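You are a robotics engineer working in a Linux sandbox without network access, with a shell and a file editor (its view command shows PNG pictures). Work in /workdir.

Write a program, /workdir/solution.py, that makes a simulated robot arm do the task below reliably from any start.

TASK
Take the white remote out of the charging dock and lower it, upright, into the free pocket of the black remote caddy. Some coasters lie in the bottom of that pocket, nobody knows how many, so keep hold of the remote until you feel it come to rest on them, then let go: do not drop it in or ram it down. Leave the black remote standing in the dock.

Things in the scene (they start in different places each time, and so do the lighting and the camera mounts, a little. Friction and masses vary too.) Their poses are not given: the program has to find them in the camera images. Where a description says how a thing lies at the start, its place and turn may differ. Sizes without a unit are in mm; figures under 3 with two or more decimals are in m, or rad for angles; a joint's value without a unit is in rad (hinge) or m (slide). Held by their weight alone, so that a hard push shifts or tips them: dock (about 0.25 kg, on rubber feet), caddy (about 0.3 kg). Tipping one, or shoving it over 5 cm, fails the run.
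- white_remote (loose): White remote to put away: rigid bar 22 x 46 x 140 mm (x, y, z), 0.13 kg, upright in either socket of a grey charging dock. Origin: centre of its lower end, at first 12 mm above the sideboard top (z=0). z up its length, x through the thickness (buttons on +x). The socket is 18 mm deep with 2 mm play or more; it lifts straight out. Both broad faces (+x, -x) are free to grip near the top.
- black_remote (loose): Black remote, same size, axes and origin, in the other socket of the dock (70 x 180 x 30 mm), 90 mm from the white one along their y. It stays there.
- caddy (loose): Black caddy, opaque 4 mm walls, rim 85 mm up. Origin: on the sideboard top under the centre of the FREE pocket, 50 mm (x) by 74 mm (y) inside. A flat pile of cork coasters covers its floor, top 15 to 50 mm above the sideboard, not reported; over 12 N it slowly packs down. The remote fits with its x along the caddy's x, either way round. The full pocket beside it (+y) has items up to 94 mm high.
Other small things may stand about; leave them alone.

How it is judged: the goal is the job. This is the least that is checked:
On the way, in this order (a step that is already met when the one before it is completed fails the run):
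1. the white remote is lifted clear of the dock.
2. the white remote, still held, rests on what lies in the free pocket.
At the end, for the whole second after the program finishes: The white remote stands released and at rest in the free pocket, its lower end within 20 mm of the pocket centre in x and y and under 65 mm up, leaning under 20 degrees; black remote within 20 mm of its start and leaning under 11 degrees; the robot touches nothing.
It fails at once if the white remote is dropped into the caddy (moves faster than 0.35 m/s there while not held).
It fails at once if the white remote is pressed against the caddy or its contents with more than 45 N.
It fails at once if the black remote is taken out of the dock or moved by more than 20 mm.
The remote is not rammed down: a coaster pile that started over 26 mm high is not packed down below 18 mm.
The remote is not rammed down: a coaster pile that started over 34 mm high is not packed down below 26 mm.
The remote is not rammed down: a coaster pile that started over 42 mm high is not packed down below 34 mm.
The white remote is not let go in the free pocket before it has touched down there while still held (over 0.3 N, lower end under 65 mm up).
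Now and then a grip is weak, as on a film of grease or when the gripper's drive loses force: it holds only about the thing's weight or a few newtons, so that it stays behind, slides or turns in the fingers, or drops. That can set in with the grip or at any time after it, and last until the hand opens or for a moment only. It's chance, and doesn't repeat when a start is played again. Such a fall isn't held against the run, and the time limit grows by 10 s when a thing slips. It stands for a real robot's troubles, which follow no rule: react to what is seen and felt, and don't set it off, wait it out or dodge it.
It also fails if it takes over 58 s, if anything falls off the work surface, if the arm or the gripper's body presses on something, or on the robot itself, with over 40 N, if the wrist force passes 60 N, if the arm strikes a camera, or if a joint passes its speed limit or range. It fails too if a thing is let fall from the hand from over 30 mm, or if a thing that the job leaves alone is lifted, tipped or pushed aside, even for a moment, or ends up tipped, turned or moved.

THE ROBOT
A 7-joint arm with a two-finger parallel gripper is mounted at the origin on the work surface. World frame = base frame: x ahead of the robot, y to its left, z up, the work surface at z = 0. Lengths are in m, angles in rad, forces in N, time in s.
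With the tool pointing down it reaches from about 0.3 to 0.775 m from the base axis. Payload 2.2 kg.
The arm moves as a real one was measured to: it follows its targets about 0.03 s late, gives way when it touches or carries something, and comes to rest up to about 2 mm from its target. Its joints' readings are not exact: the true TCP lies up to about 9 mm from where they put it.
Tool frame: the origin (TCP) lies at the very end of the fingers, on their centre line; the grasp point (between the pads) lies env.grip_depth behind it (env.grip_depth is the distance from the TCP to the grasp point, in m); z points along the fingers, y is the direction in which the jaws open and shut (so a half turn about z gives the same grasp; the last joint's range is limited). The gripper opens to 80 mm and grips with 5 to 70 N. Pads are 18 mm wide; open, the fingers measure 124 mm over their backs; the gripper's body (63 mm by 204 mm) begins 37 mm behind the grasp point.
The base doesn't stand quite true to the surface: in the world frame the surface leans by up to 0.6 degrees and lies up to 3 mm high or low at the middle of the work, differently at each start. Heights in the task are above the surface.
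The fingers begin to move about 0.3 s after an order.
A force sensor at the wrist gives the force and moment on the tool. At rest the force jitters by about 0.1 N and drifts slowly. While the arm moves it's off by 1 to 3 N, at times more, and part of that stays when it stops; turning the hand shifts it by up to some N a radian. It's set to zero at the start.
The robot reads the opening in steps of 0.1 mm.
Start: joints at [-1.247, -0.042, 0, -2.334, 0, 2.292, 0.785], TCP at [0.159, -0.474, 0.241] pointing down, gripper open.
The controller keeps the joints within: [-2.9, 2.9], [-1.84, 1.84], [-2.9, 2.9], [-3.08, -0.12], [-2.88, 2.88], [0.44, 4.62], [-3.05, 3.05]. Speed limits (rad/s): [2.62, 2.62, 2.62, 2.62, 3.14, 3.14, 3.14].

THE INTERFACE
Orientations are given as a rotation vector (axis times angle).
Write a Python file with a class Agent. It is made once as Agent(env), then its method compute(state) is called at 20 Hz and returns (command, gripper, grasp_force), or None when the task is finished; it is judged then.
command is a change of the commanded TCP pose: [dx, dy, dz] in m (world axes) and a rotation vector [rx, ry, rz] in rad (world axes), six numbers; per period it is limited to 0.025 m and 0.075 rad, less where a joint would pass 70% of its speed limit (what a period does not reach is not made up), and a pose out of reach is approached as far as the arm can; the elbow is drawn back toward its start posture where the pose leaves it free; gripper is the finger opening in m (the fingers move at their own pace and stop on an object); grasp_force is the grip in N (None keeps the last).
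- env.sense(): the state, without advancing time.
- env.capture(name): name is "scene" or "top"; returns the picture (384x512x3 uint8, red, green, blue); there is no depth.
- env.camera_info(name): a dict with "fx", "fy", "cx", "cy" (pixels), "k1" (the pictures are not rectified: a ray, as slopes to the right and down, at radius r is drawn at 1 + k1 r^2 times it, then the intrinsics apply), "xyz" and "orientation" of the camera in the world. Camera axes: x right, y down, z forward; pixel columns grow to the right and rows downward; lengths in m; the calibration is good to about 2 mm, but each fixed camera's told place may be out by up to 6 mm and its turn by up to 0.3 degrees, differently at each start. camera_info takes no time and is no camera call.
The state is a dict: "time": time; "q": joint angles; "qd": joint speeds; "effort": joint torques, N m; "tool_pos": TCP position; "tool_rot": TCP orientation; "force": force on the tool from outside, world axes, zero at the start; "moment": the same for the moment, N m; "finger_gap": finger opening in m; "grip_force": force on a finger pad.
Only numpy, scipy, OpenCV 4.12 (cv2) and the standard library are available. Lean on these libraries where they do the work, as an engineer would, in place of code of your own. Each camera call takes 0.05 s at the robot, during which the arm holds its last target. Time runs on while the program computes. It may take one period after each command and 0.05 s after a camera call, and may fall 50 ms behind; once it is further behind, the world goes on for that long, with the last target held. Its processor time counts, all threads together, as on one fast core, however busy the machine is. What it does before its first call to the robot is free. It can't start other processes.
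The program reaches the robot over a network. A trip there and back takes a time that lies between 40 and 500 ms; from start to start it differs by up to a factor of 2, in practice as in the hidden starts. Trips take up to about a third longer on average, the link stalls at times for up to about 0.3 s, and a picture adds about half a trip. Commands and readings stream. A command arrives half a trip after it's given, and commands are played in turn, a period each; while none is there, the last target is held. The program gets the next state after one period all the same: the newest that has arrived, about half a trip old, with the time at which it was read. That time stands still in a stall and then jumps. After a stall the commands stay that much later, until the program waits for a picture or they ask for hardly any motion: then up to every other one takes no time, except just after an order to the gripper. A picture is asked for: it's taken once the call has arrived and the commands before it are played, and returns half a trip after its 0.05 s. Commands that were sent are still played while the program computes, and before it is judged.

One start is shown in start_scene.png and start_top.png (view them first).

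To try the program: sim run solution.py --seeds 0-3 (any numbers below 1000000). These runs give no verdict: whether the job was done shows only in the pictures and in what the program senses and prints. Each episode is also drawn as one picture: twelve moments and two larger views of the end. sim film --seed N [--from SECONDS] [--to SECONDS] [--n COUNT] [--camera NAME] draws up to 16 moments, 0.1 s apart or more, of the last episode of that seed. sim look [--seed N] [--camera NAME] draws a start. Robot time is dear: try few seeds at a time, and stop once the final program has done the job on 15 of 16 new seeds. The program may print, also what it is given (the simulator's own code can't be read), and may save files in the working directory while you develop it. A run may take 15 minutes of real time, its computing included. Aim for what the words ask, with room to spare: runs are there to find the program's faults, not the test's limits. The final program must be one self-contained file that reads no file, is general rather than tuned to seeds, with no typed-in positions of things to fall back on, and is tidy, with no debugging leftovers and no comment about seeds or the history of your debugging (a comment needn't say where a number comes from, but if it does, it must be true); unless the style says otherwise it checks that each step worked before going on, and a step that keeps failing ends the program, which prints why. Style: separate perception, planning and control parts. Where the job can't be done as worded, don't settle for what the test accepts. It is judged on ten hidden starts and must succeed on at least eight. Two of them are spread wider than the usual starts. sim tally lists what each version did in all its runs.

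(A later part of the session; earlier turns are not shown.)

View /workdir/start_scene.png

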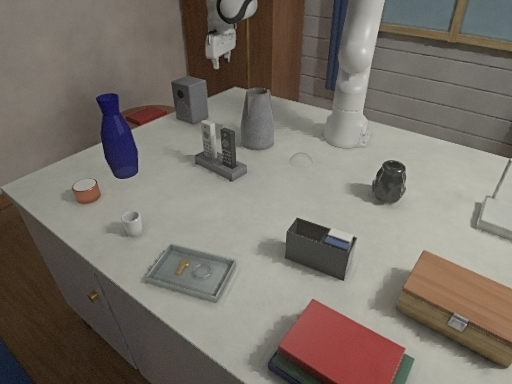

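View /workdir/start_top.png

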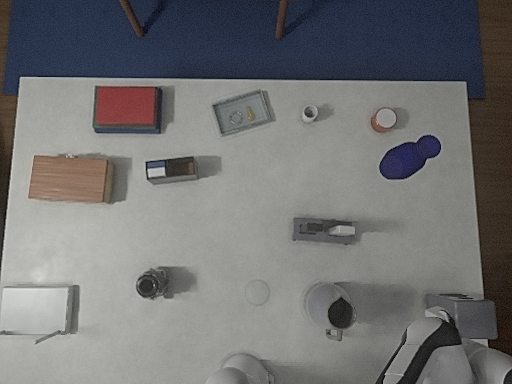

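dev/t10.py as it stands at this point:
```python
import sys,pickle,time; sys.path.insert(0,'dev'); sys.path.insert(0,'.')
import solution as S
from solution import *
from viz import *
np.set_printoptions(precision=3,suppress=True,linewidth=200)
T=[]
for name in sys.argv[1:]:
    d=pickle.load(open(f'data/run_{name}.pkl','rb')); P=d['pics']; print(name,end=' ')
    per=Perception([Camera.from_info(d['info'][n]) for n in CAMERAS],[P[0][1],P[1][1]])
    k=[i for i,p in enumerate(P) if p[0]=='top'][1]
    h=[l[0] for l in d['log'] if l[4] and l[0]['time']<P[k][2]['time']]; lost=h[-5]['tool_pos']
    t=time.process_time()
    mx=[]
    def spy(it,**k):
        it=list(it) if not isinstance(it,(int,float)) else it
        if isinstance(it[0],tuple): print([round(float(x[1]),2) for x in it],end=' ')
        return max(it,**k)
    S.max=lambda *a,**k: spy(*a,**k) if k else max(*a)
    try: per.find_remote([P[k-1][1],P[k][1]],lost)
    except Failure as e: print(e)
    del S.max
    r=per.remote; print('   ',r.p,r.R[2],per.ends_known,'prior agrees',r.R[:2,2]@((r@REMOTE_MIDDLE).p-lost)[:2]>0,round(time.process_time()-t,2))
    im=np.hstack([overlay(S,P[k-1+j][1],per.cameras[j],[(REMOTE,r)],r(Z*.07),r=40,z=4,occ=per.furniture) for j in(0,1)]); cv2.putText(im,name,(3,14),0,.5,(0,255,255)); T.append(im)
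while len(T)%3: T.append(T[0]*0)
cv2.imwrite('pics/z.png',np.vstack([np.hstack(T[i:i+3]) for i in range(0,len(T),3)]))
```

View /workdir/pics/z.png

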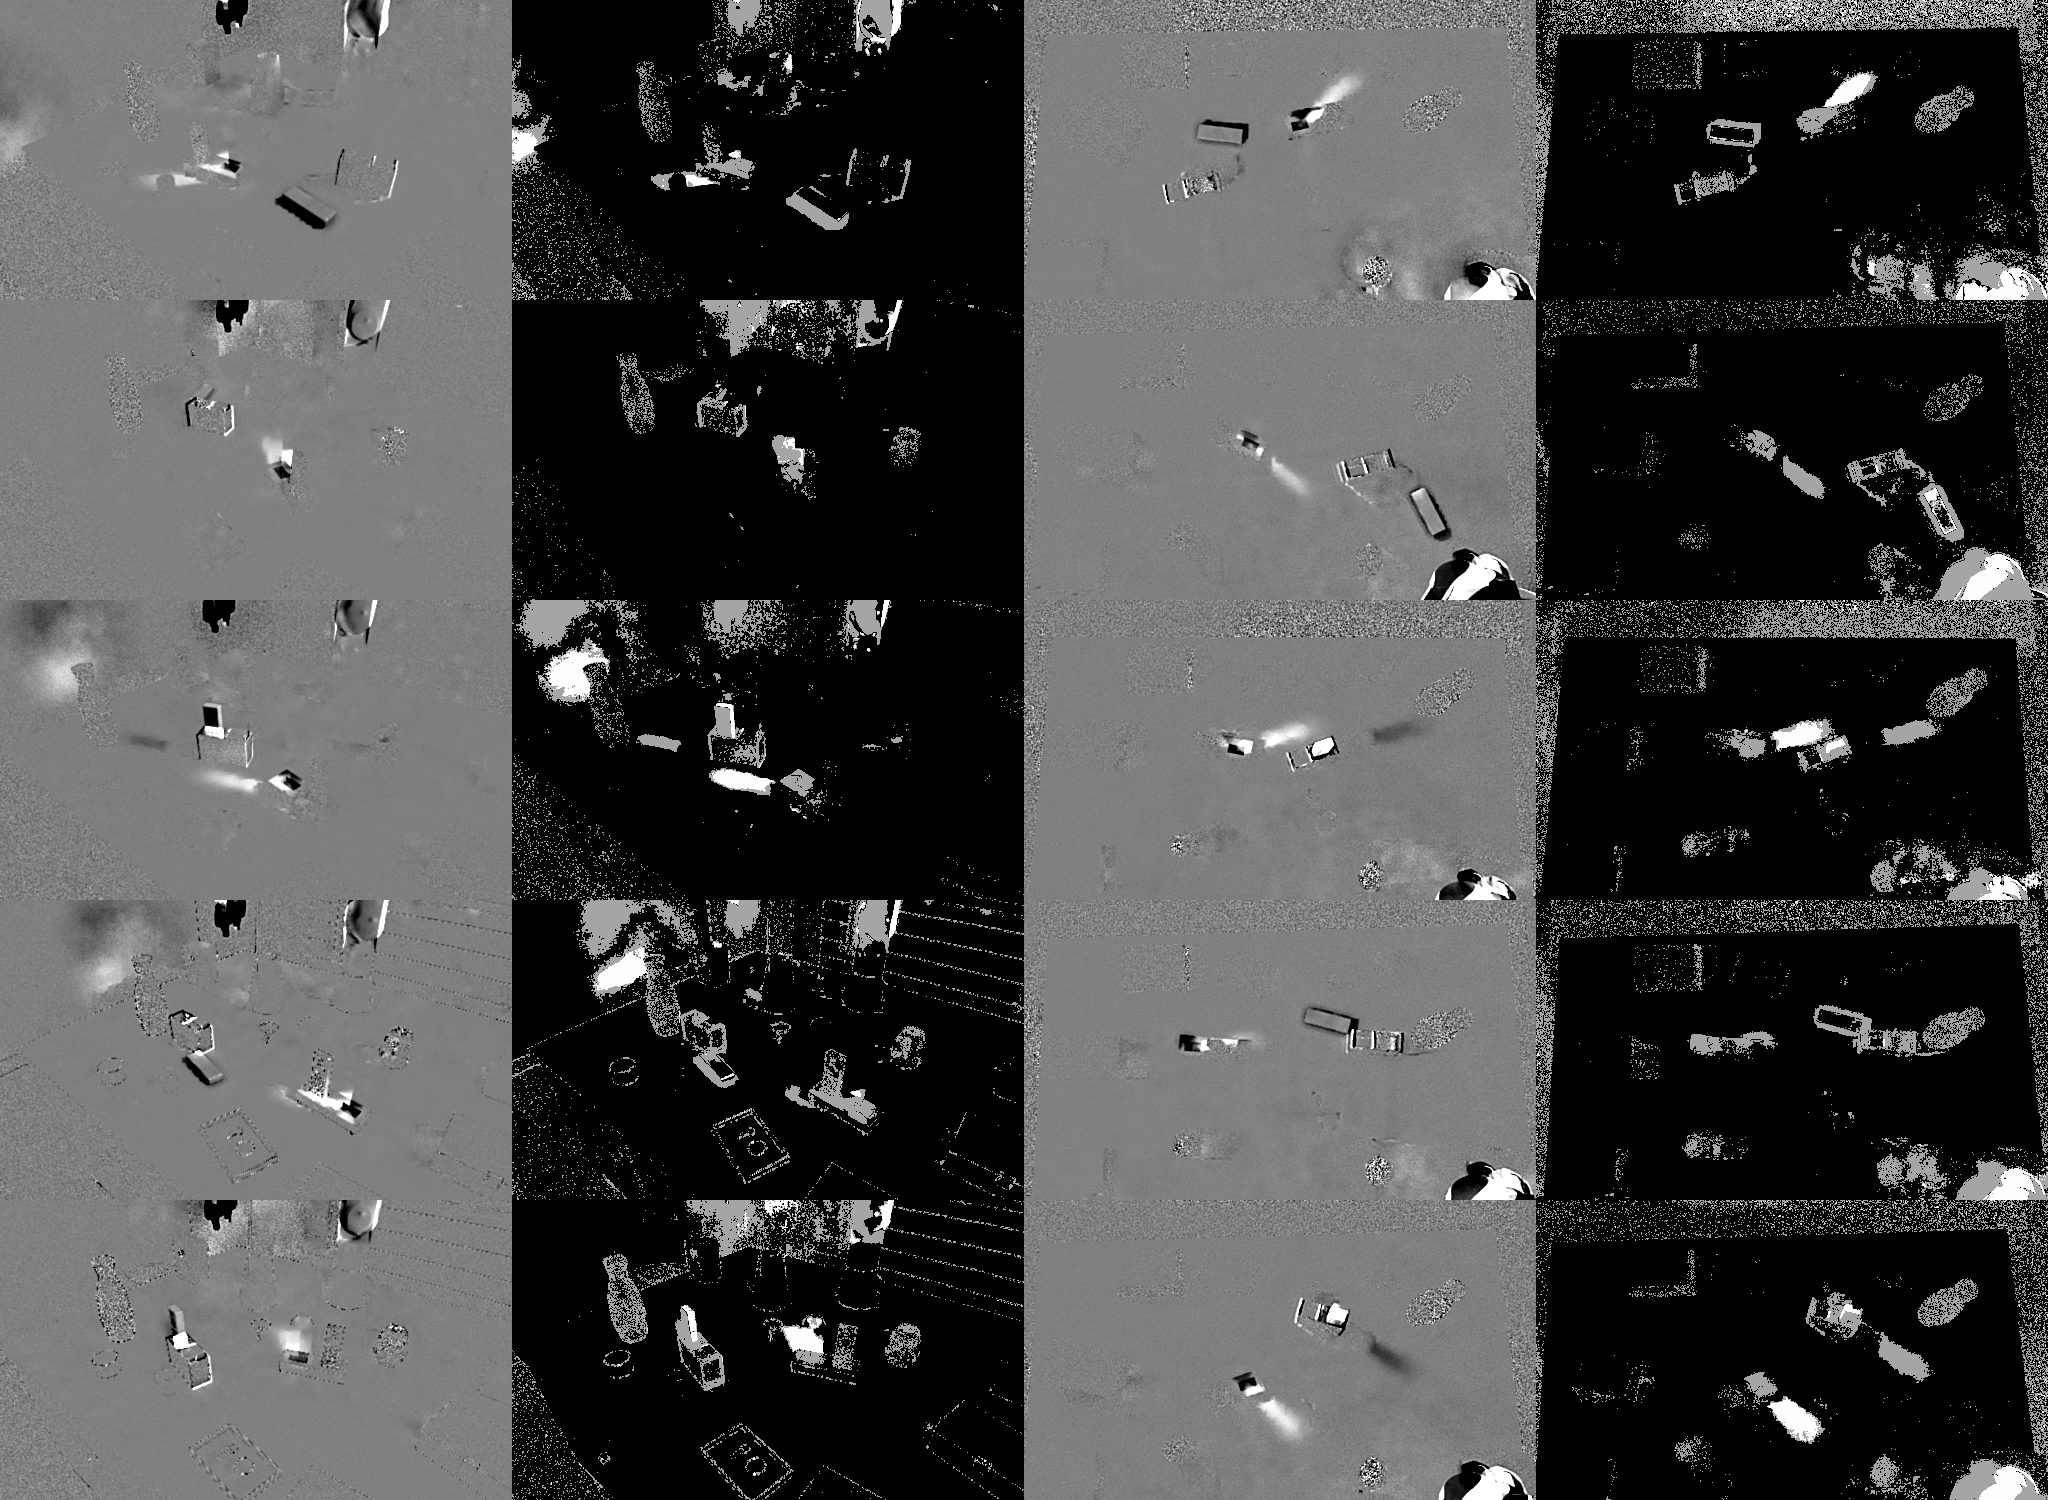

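```bash
cd /workdir; sed -i 's/(r@REMOTE_MIDDLE).p/r(REMOTE_MIDDLE)/' dev/t10.py; OMP_NUM_THREADS=1 python3 dev/t10.py b_{20..31} a_{2..7}
```

View /workdir/pics/z.png

```text
b_20 [0.49, 0.41, 0.37, 0.45, 0.38, 0.49, 0.53, 0.48, 0.29, 0.57]     [0.547 0.093 0.014] [0.016 0.037 0.999] True prior agrees True 0.97
b_21 [0.28, 0.3, 0.37, 0.32, 0.32, 0.25, 0.37, 0.46, 0.39, 0.54]     [0.589 0.19  0.014] [0.    0.011 1.   ] True prior agrees False 0.97
b_22 [0.33, 0.31, 0.33, 0.35, 0.33, 0.35, 0.42, 0.42, 0.42, 0.44]     [0.593 0.103 0.009] [-0.997 -0.079  0.001] False prior agrees True 0.98
b_23 [0.26, 0.28, 0.26, 0.24, 0.1, 0.18, 0.3, 0.31, 0.26, 0.3]     [0.615 0.11  0.057] [-0.009 -1.     0.008] False prior agrees True 0.95
b_24 [0.39, 0.34, 0.36, 0.39, 0.35, 0.4, 0.25, 0.38, 0.39, 0.49]     [0.661 0.148 0.022] [ 0.029 -1.     0.01 ] True prior agrees True 0.98
b_25 [0.32, 0.37, 0.41, 0.36, 0.38, 0.39, 0.39, 0.37, 0.15, 0.27]     [ 0.387 -0.424  0.11 ] [-0.962  0.017 -0.271] False prior agrees True 0.96
b_26 [0.27, 0.42, 0.5, 0.34, 0.46, 0.41, 0.39, 0.52, 0.47, 0.45]     [ 0.601 -0.269  0.04 ] [-0.009 -0.004  1.   ] True prior agrees True 0.94
b_27 [0.16, 0.21, 0.24, 0.19, 0.24, 0.23, 0.17, 0.29, 0.28, 0.5]     [ 0.661 -0.108  0.011] [-0.019 -0.007  1.   ] True prior agrees True 0.95
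b_28 [0.45, 0.4, 0.39, 0.43, 0.46, 0.41, 0.65, 0.55, 0.61, 0.65]     [ 0.561 -0.136  0.033] [-0.012  0.006  1.   ] True prior agrees True 0.94
b_29 [0.33, 0.4, 0.33, 0.34, 0.34, 0.36, 0.42, 0.43, 0.44, 0.5]     [ 0.667 -0.097  0.013] [-0.991  0.134 -0.008] False prior agrees True 0.97
b_30 [0.28, 0.47, 0.4, 0.39, 0.51, 0.4, 0.4, 0.47, 0.41, 0.51]     [ 0.645 -0.202  0.041] [-0.002  0.022  1.   ] True prior agrees False 0.95
b_31 [0.23, 0.45, 0.3, 0.31, 0.15, 0.36, 0.38, 0.34, 0.52, 0.52]     [ 0.727 -0.272  0.024] [ 0.029 -1.    -0.001] False prior agrees True 0.99
a_2 [0.41, 0.43, 0.33, 0.32, 0.39, 0.44, 0.48, 0.52, 0.64, 0.63]     [ 0.465 -0.275  0.036] [-0.005  0.012  1.   ] True prior agrees False 0.97
a_3 [0.33, 0.59, 0.43, 0.38, 0.36, 0.57, 0.53, 0.58, 0.61, 0.6]     [0.569 0.075 0.037] [-0.002  0.038  0.999] True prior agrees True 0.99
a_4 [0.33, 0.21, 0.35, 0.36, 0.34, 0.36, 0.48, 0.45, 0.43, 0.55]     [ 0.644 -0.124  0.047] [-0.018 -0.011  1.   ] True prior agrees True 1.0
a_5 [0.35, 0.39, 0.48, 0.45, 0.51, 0.52, 0.27, 0.37, 0.59, 0.58]     [0.56  0.165 0.032] [0.006 0.01  1.   ] True prior agrees True 1.02
a_6 [0.34, 0.32, 0.31, 0.36, 0.34, 0.39, 0.41, 0.38, 0.5, 0.63]     [ 0.513 -0.128  0.023] [-0.007  0.007  1.   ] True prior agrees False 1.01
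a_7 [0.35, 0.25, 0.43, 0.39, 0.43, 0.51, 0.49, 0.45, 0.43, 0.52]     [0.544 0.24  0.027] [-0.027 -0.017  0.999] True prior agrees True 0.95
```

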